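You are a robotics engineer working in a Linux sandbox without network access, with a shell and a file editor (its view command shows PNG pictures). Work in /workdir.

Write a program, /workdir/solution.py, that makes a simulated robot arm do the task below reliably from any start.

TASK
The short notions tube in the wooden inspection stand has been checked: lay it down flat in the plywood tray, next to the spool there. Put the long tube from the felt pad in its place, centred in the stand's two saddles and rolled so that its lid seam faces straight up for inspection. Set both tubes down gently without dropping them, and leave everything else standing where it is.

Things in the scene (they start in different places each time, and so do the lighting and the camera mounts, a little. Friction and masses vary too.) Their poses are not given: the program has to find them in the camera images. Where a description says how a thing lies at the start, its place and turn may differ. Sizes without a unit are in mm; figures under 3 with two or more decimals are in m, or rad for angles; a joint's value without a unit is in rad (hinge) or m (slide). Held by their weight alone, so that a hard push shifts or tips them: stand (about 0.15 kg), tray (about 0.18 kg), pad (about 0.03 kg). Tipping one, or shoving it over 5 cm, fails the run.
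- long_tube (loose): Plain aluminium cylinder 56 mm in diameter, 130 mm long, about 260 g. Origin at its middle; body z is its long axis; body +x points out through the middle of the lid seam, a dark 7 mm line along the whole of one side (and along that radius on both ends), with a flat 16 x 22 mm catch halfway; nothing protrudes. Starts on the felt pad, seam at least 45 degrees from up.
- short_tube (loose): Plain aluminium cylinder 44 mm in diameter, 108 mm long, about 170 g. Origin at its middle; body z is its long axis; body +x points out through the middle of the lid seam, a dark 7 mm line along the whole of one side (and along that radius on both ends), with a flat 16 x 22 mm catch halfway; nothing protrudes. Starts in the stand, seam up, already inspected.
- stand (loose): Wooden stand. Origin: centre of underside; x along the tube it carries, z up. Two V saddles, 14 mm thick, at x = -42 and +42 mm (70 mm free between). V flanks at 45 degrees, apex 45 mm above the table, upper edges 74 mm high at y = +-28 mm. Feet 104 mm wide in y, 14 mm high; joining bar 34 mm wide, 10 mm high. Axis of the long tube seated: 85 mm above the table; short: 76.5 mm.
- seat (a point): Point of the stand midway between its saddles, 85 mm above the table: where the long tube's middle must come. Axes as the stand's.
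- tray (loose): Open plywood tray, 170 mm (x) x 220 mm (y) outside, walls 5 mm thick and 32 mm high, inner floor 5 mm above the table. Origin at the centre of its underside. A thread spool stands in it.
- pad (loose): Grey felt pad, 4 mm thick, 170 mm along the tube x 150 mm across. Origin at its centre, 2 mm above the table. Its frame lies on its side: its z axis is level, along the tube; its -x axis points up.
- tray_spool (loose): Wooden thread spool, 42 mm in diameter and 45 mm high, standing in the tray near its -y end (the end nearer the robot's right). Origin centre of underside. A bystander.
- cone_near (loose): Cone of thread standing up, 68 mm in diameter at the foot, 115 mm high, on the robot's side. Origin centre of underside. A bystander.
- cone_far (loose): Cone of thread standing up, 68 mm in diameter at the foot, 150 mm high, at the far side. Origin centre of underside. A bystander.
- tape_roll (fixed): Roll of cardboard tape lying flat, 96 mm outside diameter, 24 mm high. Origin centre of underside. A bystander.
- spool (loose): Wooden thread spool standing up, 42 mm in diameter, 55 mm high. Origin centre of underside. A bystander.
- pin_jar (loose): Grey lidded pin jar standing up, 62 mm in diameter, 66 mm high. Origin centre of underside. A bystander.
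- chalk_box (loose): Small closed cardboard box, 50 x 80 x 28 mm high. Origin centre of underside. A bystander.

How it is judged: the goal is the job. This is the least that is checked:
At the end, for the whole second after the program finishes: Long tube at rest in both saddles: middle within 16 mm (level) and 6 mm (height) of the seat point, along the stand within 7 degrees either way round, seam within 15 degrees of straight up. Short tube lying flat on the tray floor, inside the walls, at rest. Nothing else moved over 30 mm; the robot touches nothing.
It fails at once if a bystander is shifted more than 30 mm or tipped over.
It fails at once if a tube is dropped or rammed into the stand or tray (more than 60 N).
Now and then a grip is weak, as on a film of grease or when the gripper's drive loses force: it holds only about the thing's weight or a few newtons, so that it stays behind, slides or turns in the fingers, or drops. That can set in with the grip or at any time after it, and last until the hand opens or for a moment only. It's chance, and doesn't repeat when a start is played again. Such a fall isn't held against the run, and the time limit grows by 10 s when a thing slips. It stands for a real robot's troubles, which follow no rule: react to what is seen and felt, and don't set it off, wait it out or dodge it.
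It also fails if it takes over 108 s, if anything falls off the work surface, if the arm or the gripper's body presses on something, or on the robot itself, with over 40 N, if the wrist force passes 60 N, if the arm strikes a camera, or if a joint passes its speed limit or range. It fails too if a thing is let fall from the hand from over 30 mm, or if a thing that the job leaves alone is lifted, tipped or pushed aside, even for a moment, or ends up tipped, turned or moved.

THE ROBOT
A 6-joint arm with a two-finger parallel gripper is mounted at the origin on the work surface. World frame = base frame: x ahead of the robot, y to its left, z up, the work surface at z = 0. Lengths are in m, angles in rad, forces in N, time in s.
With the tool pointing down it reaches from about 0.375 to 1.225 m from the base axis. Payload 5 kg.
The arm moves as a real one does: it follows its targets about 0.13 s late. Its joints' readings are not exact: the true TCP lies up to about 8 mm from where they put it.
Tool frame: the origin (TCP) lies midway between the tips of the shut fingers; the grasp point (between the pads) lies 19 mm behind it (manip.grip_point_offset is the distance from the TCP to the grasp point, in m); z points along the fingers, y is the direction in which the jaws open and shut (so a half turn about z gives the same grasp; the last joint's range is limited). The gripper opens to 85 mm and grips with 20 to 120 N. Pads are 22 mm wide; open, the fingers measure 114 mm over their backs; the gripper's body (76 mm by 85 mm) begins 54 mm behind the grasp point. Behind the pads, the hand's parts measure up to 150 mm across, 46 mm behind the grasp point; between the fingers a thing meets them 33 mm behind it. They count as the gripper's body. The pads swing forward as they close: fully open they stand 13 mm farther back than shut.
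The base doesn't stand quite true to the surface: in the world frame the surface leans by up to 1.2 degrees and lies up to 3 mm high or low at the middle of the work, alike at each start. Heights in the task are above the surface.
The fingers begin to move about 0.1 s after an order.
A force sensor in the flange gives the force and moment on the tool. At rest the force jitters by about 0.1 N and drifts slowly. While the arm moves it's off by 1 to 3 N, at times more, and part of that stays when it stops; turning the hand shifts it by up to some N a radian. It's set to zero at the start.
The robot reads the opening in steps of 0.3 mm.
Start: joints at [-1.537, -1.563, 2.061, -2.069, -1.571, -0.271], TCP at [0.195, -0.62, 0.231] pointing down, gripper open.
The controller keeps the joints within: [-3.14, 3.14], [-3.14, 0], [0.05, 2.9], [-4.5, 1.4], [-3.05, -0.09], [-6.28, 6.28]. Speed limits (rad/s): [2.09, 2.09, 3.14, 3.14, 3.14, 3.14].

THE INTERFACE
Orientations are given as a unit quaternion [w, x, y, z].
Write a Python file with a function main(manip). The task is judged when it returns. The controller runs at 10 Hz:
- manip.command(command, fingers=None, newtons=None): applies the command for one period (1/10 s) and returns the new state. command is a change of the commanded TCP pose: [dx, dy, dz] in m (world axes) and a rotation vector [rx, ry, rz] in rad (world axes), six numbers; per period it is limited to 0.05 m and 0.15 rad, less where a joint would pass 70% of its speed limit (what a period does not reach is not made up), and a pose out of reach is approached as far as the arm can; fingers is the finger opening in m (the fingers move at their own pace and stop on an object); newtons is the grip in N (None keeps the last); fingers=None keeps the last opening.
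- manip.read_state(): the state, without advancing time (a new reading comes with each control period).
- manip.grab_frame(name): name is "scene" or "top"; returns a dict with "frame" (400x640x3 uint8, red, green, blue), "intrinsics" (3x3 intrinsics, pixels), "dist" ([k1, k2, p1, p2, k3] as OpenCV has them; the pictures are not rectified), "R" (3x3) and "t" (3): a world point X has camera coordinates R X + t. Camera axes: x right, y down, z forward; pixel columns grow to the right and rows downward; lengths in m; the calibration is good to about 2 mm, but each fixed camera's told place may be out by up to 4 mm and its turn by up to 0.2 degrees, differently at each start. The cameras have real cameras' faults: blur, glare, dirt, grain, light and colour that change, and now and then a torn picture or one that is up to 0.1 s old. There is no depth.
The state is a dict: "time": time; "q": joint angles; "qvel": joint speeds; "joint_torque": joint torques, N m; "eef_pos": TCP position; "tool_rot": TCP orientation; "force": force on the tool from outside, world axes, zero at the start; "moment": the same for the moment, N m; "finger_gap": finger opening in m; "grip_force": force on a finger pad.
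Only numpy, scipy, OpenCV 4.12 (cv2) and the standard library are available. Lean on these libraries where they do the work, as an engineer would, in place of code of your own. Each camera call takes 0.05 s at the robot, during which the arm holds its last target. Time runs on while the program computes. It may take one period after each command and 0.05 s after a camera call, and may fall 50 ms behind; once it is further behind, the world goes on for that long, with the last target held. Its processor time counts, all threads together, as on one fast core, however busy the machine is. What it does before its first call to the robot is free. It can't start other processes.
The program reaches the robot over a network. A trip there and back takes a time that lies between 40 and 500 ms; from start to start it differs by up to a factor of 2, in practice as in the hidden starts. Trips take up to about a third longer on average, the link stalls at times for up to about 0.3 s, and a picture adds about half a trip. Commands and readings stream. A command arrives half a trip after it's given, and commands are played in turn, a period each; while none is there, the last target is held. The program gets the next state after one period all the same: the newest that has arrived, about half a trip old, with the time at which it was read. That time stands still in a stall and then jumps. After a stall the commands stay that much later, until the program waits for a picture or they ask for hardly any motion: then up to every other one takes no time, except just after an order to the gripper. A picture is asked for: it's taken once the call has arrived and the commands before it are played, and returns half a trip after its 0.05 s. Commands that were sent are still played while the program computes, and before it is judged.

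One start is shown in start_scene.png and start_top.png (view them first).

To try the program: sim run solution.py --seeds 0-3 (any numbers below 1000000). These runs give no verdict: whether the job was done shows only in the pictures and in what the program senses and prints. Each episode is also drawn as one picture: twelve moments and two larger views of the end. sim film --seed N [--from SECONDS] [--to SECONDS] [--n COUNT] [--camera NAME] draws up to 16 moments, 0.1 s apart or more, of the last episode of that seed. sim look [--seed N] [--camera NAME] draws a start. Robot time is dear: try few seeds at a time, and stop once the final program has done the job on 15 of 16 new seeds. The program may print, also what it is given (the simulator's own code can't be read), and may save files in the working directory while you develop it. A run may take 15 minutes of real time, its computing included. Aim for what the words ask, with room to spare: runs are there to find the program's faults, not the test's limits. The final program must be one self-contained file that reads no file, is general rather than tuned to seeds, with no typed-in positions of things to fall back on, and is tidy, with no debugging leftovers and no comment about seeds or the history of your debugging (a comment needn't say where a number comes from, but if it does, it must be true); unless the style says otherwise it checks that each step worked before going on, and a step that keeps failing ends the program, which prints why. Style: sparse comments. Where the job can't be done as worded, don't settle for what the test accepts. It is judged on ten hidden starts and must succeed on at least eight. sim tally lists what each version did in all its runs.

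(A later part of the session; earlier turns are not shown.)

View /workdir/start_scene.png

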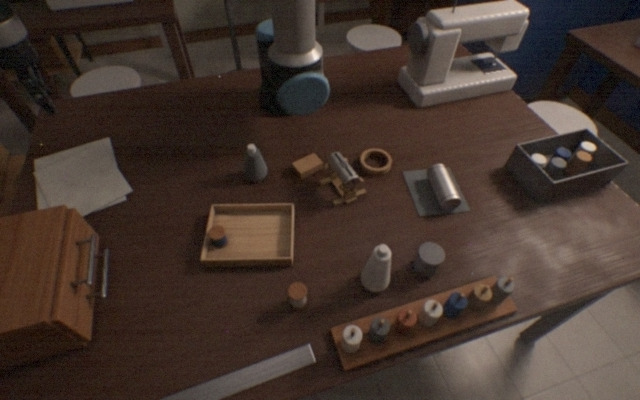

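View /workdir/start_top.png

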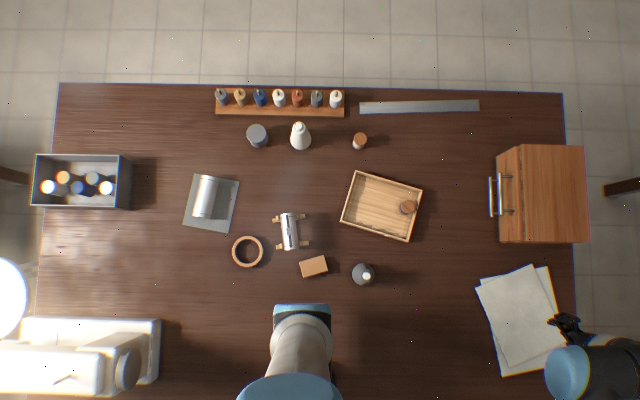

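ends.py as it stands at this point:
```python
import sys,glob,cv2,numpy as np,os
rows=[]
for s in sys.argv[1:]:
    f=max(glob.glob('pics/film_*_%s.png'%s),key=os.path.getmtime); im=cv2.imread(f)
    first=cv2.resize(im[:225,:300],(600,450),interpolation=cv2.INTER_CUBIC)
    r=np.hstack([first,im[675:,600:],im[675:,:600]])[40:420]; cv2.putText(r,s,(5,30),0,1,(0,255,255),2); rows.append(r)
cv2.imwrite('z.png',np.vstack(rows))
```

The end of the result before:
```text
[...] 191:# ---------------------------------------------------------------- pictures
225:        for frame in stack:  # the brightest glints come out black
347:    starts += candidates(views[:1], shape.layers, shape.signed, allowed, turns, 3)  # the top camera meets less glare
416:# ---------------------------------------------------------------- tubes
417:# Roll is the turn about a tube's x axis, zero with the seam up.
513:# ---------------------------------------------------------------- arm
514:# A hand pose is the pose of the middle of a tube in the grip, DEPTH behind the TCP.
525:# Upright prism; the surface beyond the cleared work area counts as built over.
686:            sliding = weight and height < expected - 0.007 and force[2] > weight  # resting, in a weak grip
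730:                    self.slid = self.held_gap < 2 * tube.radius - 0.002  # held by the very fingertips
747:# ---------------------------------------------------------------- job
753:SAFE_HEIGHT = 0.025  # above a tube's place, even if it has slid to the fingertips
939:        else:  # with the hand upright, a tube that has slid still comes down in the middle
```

```bash
cd /workdir && md5sum solution.py; sim run solution.py --seeds 500-503 | grep -v drawn; python3 ends.py 500 501 502 503
```

View /workdir/z.png

```text
f6bb32167f2c3bbdc36c7c0ada3c89d2  solution.py
seed 500: ran (80.23 s, 1.85 s of it while the program computed)
  peaks (forces smoothed over 0.04 s; joint_speed as a share of its limit): {'wrist_N': 18.1, 'joint_speed': 0.51}
  printed:
    Done: the short tube is in the tray, the long tube's seam 1 degrees from up.
seed 501: ran (80.29 s, 2.01 s of it while the program computed)
  peaks (forces smoothed over 0.04 s; joint_speed as a share of its limit): {'wrist_N': 17.14, 'joint_speed': 0.38}
  printed:
    Done: the short tube is in the tray, the long tube's seam -1 degrees from up.
seed 502: ran (85.93 s, 1.86 s of it while the program computed)
  peaks (forces smoothed over 0.04 s; joint_speed as a share of its limit): {'wrist_N': 16.88, 'joint_speed': 0.37}
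  printed:
    Done: the short tube is in the tray, the long tube's seam 5 degrees from up.
seed 503: ran (69.07 s, 1.94 s of it while the program computed)
  peaks (forces smoothed over 0.04 s; joint_speed as a share of its limit): {'wrist_N': 18.27, 'joint_speed': 0.35}
  printed:
    Done: the short tube is in the tray, the long tube's seam 4 degrees from up.
4 run
```

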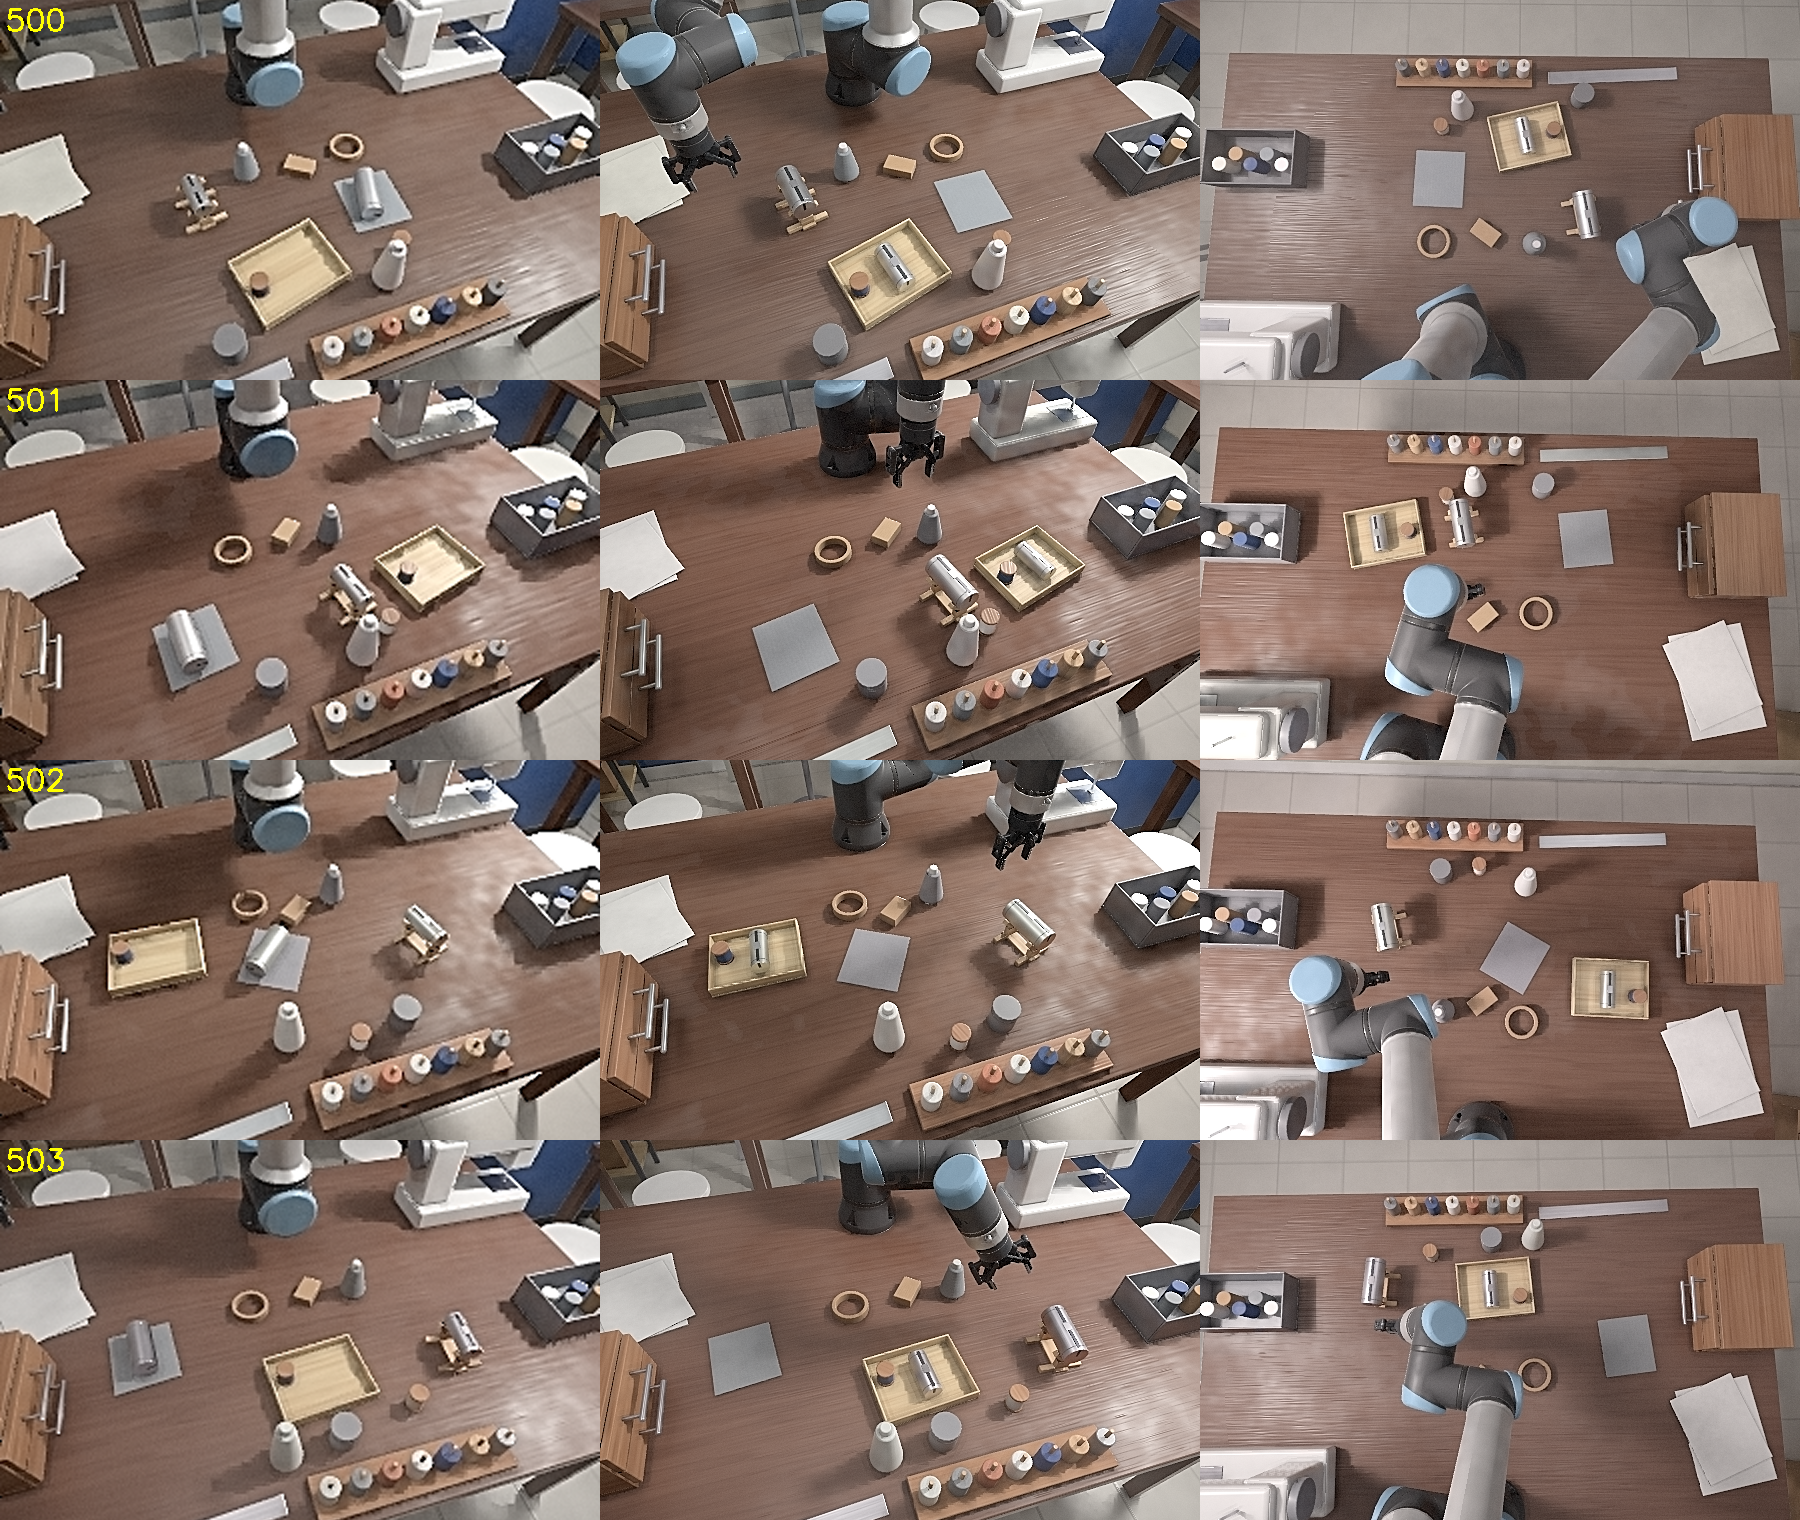

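```bash
cd /workdir && sim run solution.py --seeds 504-507 | grep -v drawn; python3 ends.py 504 505 506 507
```

View /workdir/z.png

```text
seed 504: ran (75.23 s, 2.23 s of it while the program computed)
  peaks (forces smoothed over 0.04 s; joint_speed as a share of its limit): {'wrist_N': 17.18, 'joint_speed': 0.53}
  printed:
    Done: the short tube is in the tray, the long tube's seam -3 degrees from up.
seed 505: ran (89.79 s, 1.86 s of it while the program computed)
  peaks (forces smoothed over 0.04 s; joint_speed as a share of its limit): {'wrist_N': 16.55, 'joint_speed': 0.34}
  printed:
    weak grip on the long tube
    Done: the short tube is in the tray, the long tube's seam -5 degrees from up.
seed 506: ran (68.18 s, 1.96 s of it while the program computed)
  peaks (forces smoothed over 0.04 s; joint_speed as a share of its limit): {'wrist_N': 38.02, 'joint_speed': 0.39}
  printed:
    Done: the short tube is in the tray, the long tube's seam 2 degrees from up.
seed 507: ran (61.28 s, 1.88 s of it while the program computed)
  peaks (forces smoothed over 0.04 s; joint_speed as a share of its limit): {'wrist_N': 16.42, 'joint_speed': 0.34}
  printed:
    weak grip on the short tube
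    Done: the short tube is in the tray, the long tube's seam -0 degrees from up.
4 run
```

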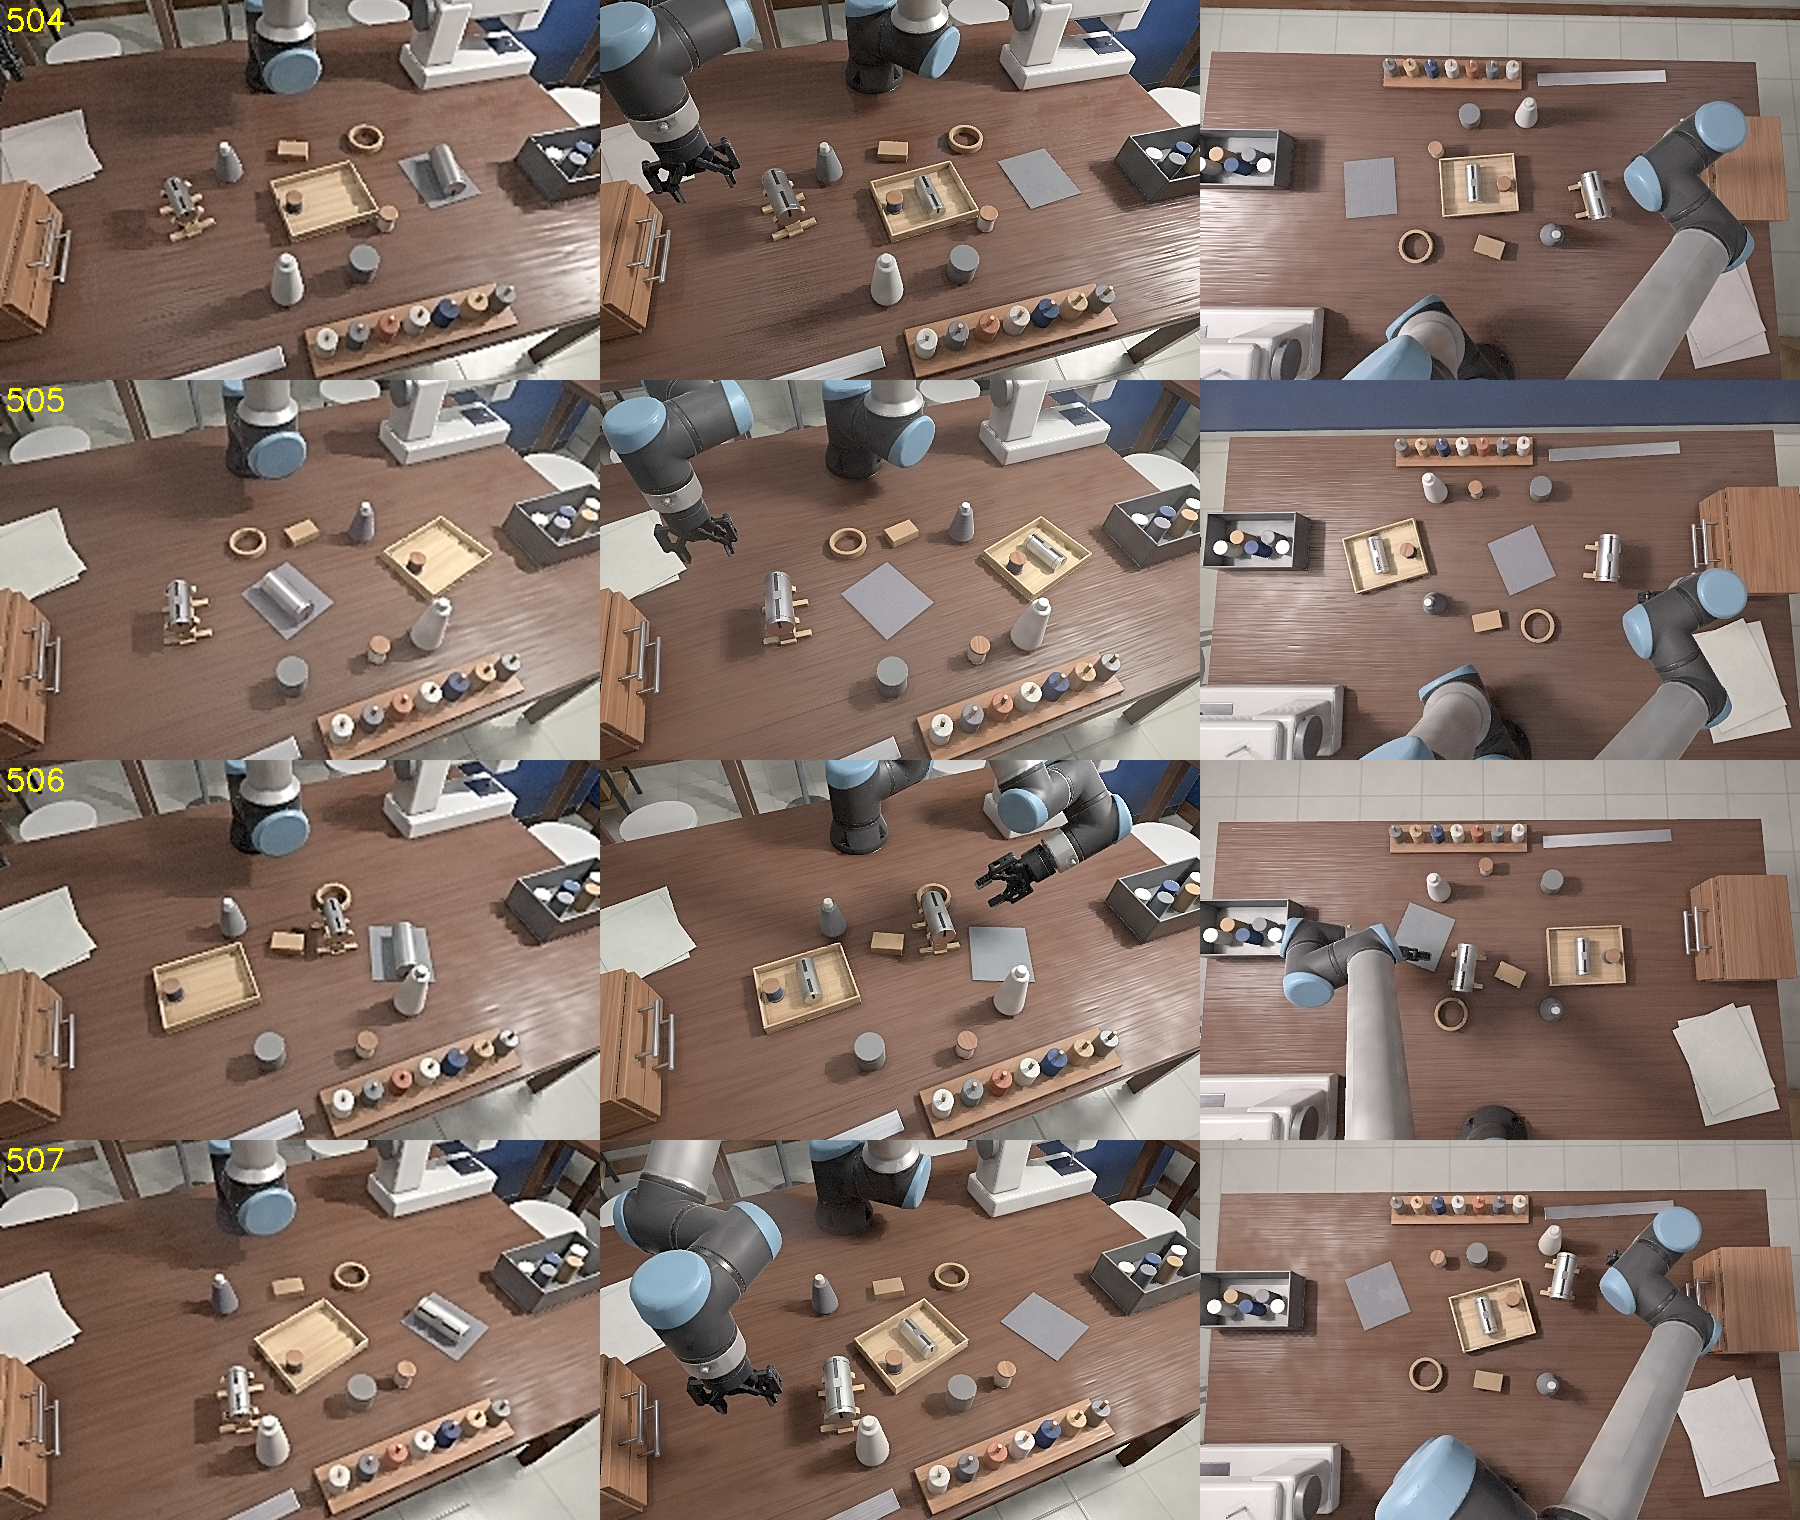

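```bash
cd /workdir && sim run solution.py --seeds 508-511 | grep -v drawn; python3 ends.py 508 509 510 511
```

View /workdir/z.png

```text
seed 508: ran (67.33 s, 2.06 s of it while the program computed)
  peaks (forces smoothed over 0.04 s; joint_speed as a share of its limit): {'wrist_N': 20.14, 'joint_speed': 0.38}
  printed:
    Done: the short tube is in the tray, the long tube's seam 3 degrees from up.
seed 509: ran (66.76 s, 2.02 s of it while the program computed)
  peaks (forces smoothed over 0.04 s; joint_speed as a share of its limit): {'wrist_N': 17.57, 'joint_speed': 0.32}
  printed:
    Done: the short tube is in the tray, the long tube's seam -3 degrees from up.
seed 510: ran (61.73 s, 2.12 s of it while the program computed)
  peaks (forces smoothed over 0.04 s; joint_speed as a share of its limit): {'wrist_N': 18.84, 'joint_speed': 0.47}
  printed:
    Done: the short tube is in the tray, the long tube's seam 3 degrees from up.
seed 511: ran (76.34 s, 2.25 s of it while the program computed)
  peaks (forces smoothed over 0.04 s; joint_speed as a share of its limit): {'wrist_N': 19.87, 'joint_speed': 0.44}
  printed:
    Done: the short tube is in the tray, the long tube's seam 0 degrees from up.
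4 run
```

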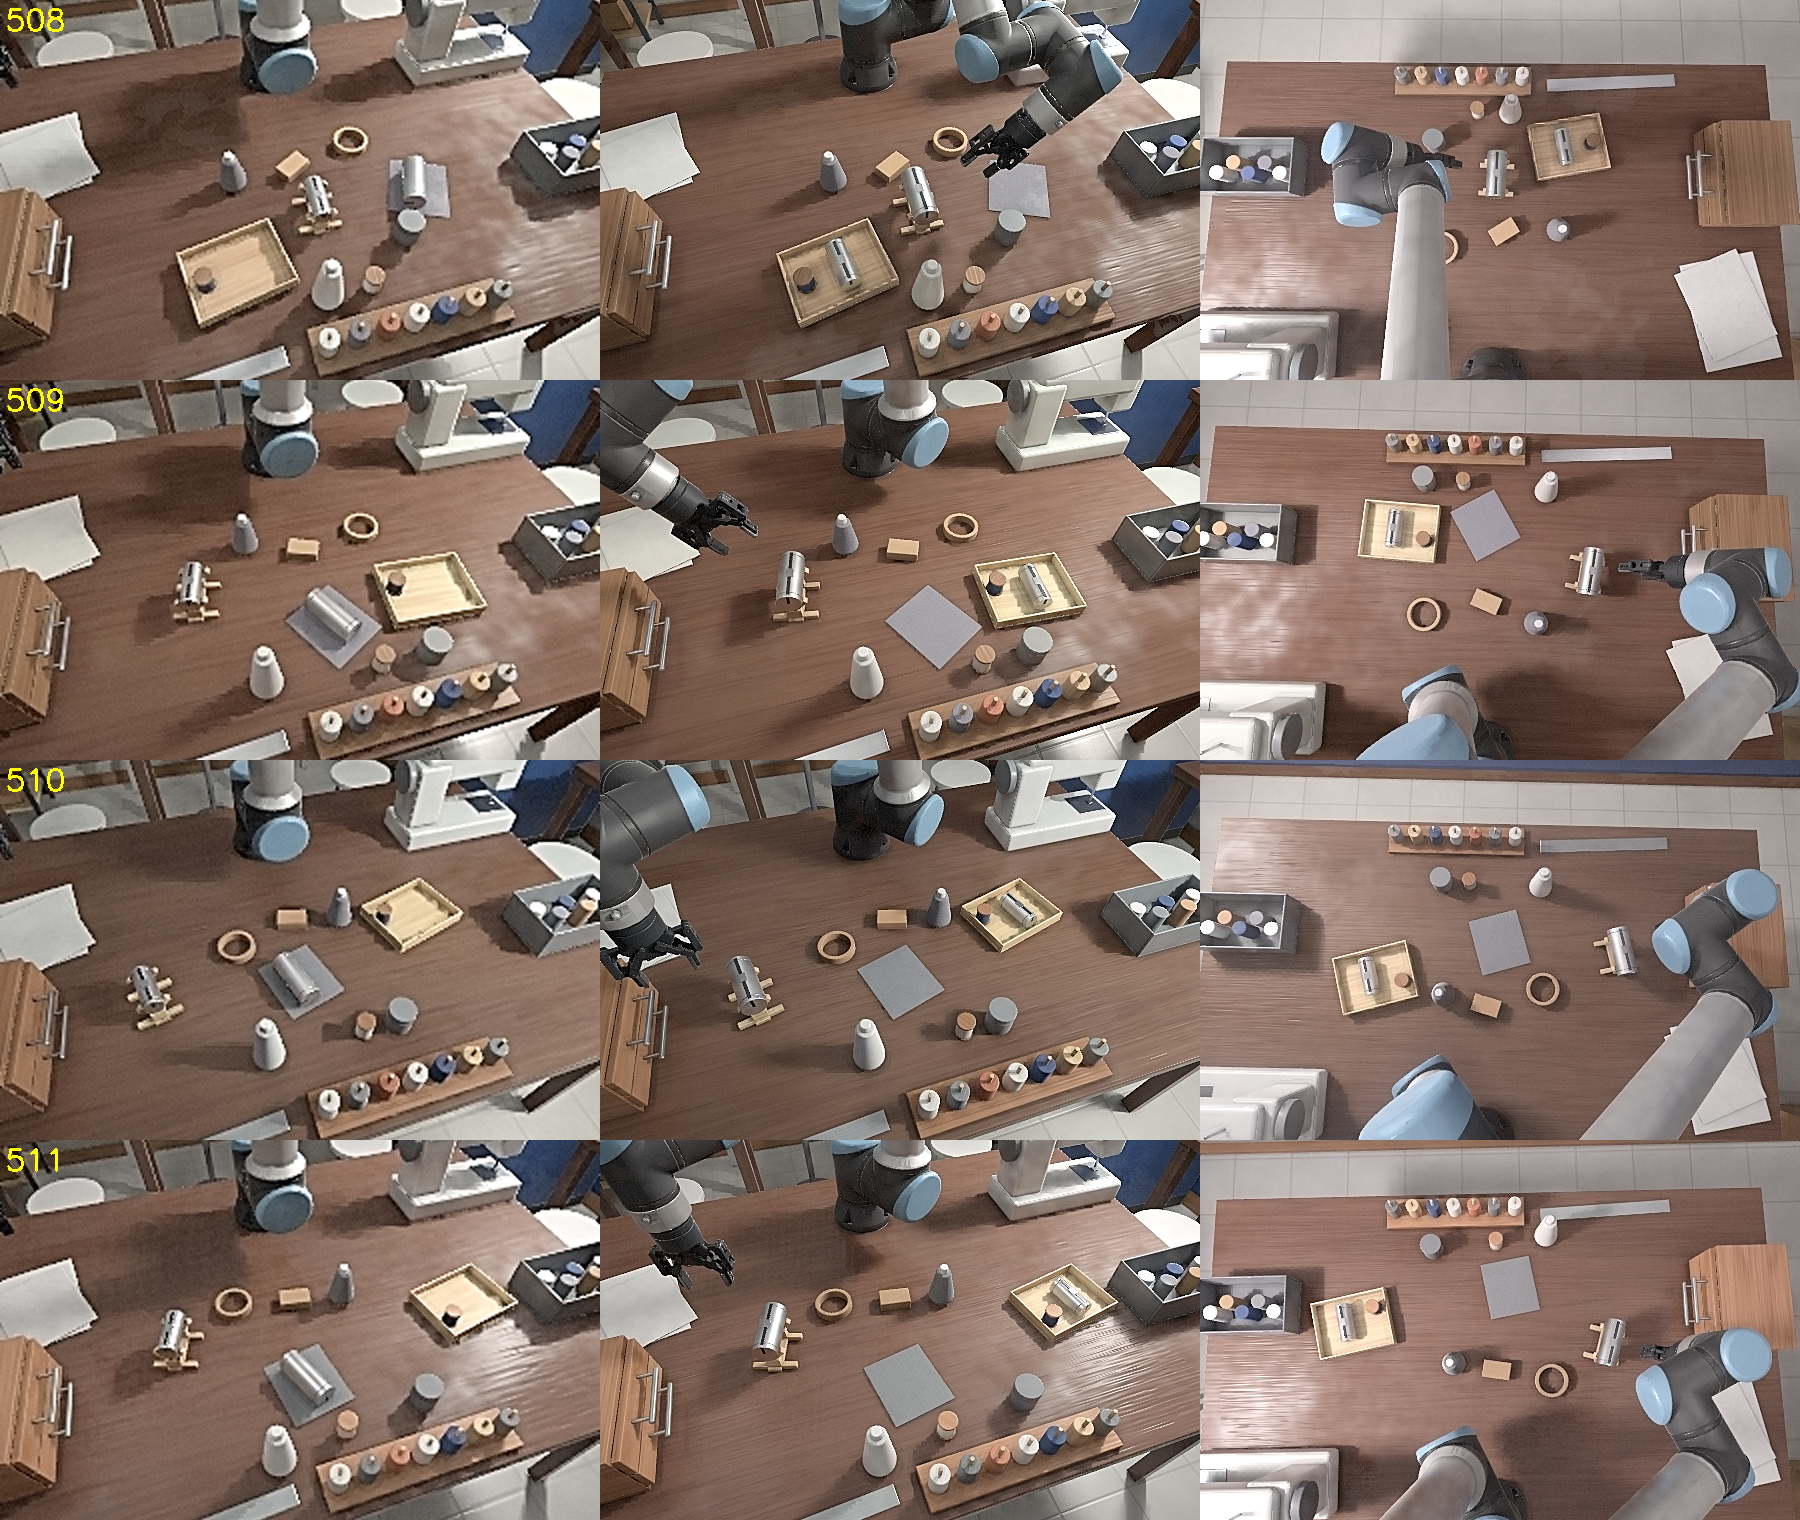

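```bash
cd /workdir && sim run solution.py --seeds 512-515 | grep -v drawn; python3 ends.py 512 513 514 515; md5sum solution.py; sim tally | tail -40
```

View /workdir/z.png

```text
seed 512: ran (70.03 s, 1.83 s of it while the program computed)
  peaks (forces smoothed over 0.04 s; joint_speed as a share of its limit): {'wrist_N': 20.41, 'joint_speed': 0.37}
  printed:
    Done: the short tube is in the tray, the long tube's seam 3 degrees from up.
seed 513: ran (75.31 s, 1.91 s of it while the program computed)
  peaks (forces smoothed over 0.04 s; joint_speed as a share of its limit): {'wrist_N': 24.14, 'joint_speed': 0.52}
  printed:
    Done: the short tube is in the tray, the long tube's seam -1 degrees from up.
seed 514: ran (80.64 s, 1.83 s of it while the program computed)
  peaks (forces smoothed over 0.04 s; joint_speed as a share of its limit): {'wrist_N': 21.79, 'joint_speed': 0.47}
  printed:
    Done: the short tube is in the tray, the long tube's seam -0 degrees from up.
seed 515: ran (73.83 s, 2.01 s of it while the program computed)
  peaks (forces smoothed over 0.04 s; joint_speed as a share of its limit): {'wrist_N': 17.95, 'joint_speed': 0.37}
  printed:
    Done: the short tube is in the tray, the long tube's seam -2 degrees from up.
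4 run
f6bb32167f2c3bbdc36c7c0ada3c89d2  solution.py
versions 1-9: 25 runs
version 10, runi.py: 2 runs, on seeds 19-20; peak wrist force 62 N, highest fall 32 mm, largest shift of a thing to be left alone 40 mm
version 11, run.py: 4 runs, on seeds 21-24; peak wrist force 20 N, highest fall 1 mm, largest shift of a thing to be left alone 0 mm
version 12, run.py: 1 runs, on seeds 24; peak wrist force 19 N, highest fall 0 mm, largest shift of a thing to be left alone 0 mm
version 13, solution.py: 8 runs, on seeds 100-107; peak wrist force 23 N, highest fall 0 mm, largest shift of a thing to be left alone 0 mm
version 14, run.py: 1 runs, on seeds 105; peak wrist force 19 N, highest fall 0 mm, largest shift of a thing to be left alone 0 mm
version 15, solution.py: 4 runs, on seeds 200-203; peak wrist force 22 N, highest fall 0 mm, largest shift of a thing to be left alone 0 mm
version 16, run.py: 1 runs, on seeds 202; peak wrist force 19 N, highest fall 0 mm, largest shift of a thing to be left alone 0 mm
version 17, run.py: 1 runs, on seeds 202; peak wrist force 15 N, highest fall 1 mm, largest shift of a thing to be left alone 0 mm
version 18, solution.py: 12 runs, on seeds 300-311; peak wrist force 32 N, highest fall 1 mm, largest shift of a thing to be left alone 0 mm
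version 19, run.py: 1 runs, on seeds 310; peak wrist force 0 N, highest fall 0 mm, largest shift of a thing to be left alone 0 mm
version 20, surv.py: 21 runs, on seeds 310,400-419; peak wrist force 0 N, highest fall 0 mm, largest shift of a thing to be left alone 0 mm
version 21, solution.py as it stands: 16 runs, on seeds 500-515; peak wrist force 38 N, highest fall 0 mm, largest shift of a thing to be left alone 0 mm
```

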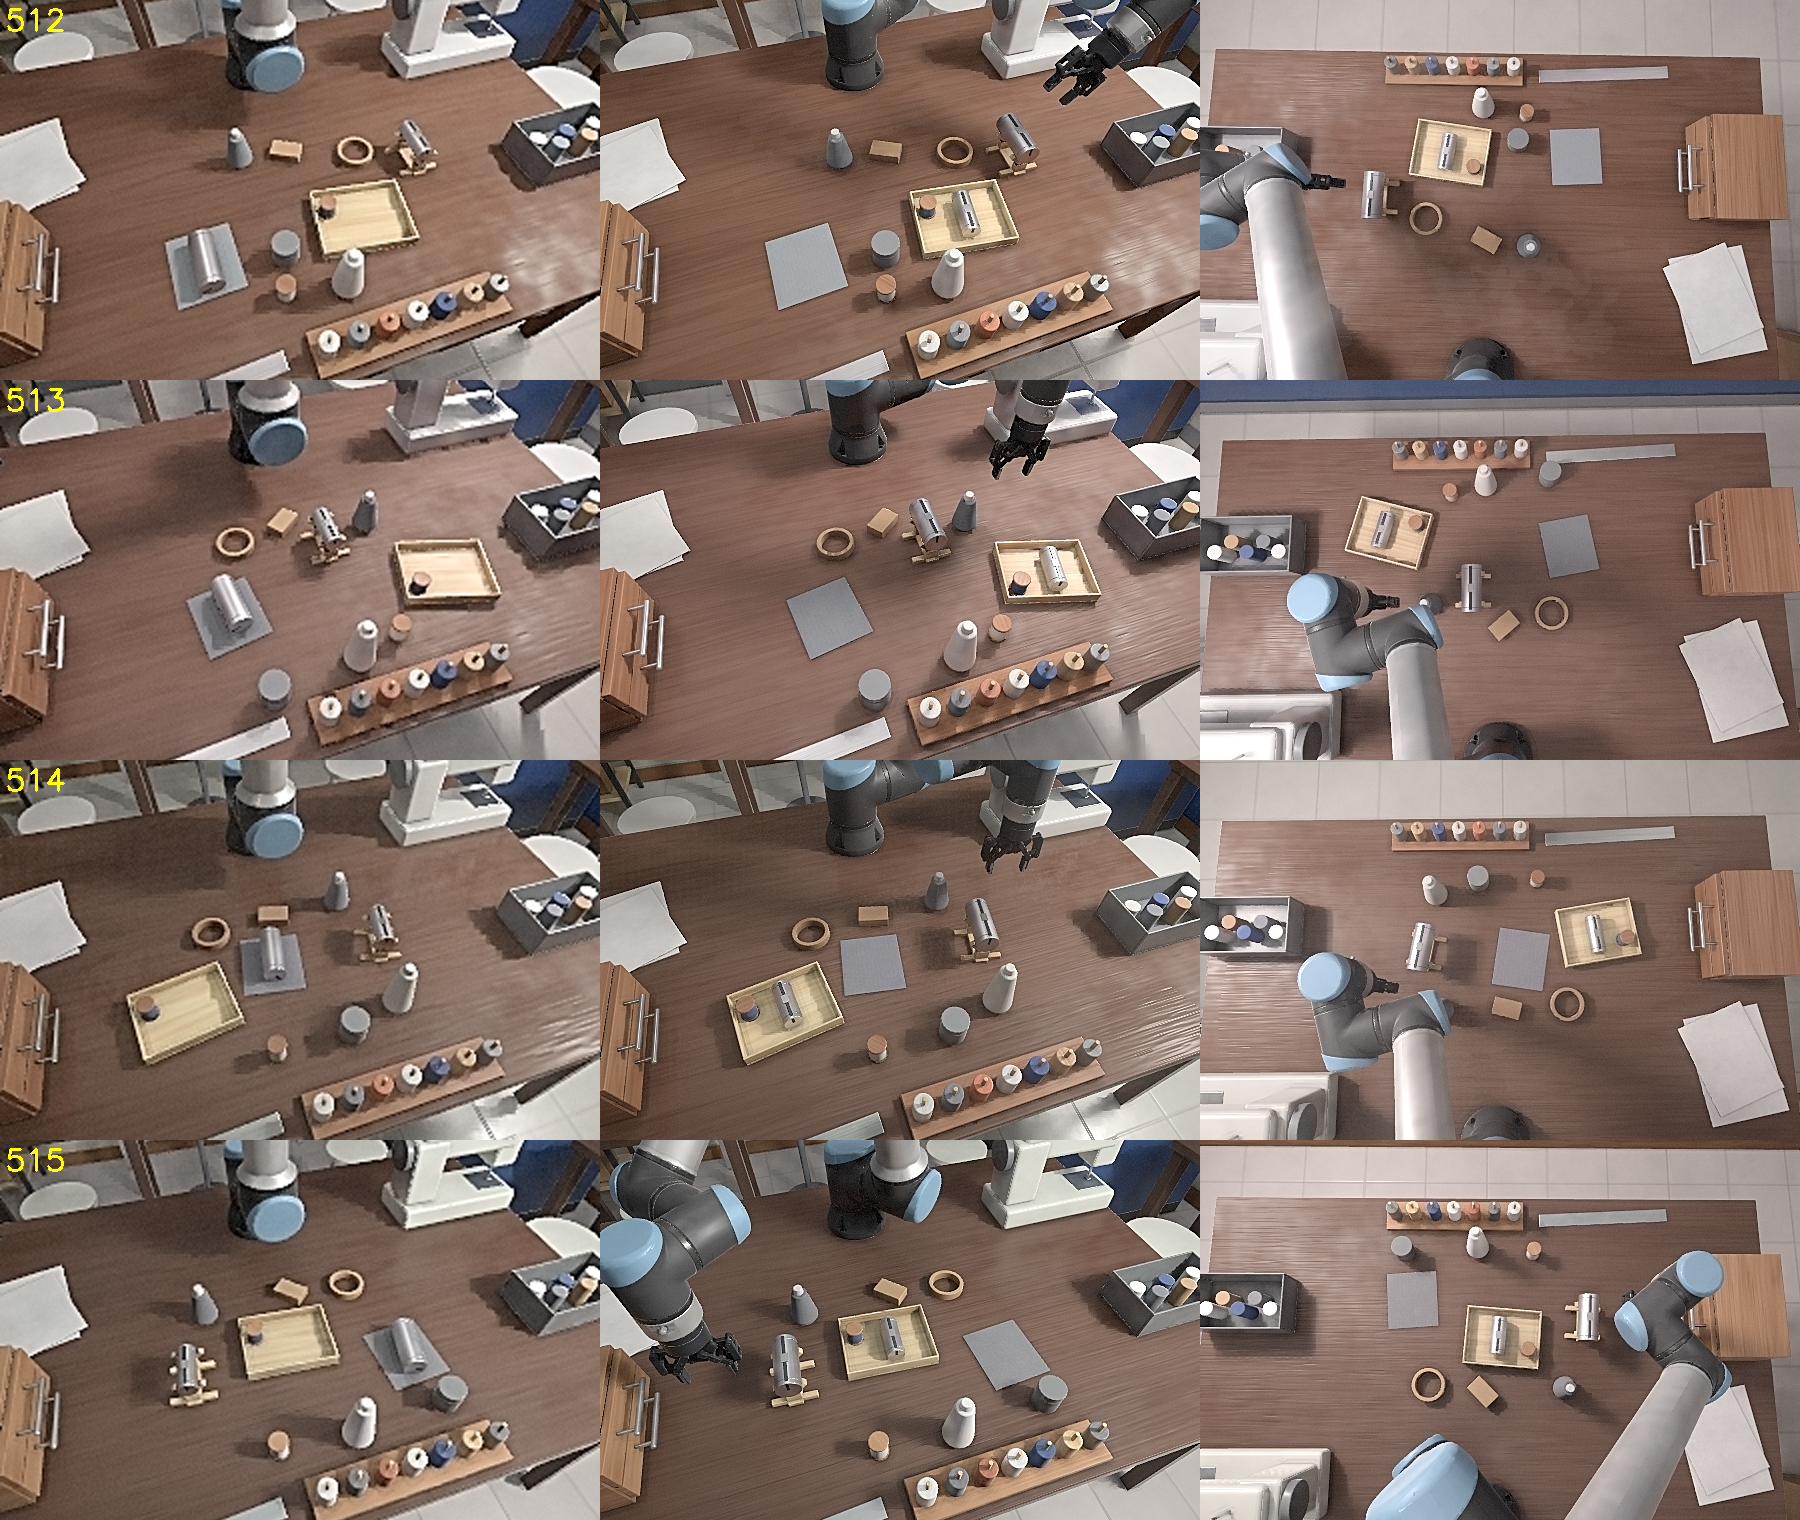

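```bash
cd /workdir && python3 - <<'E'
import ast,re
s=open('solution.py').read(); t=ast.parse(s)
names=[n.name for n in ast.walk(t) if isinstance(n,(ast.FunctionDef,ast.ClassDef))]+[n.id for n in ast.walk(t) if isinstance(n,ast.Name) and isinstance(n.ctx,ast.Store) and n.id.isupper()]
print('unused:',[n for n in names if len(re.findall(r'\b'+n+r'\b',s))<2], '| lines',s.count('\n'))
print(re.findall(r'(?i)seed|pickle|debug|DEV\b|(?<![.\w])open\(.*',s))
E
md5sum solution.py
```

```text
unused: ['main'] | lines 1129
['open(self, gap):']
f6bb32167f2c3bbdc36c7c0ada3c89d2  solution.py
```

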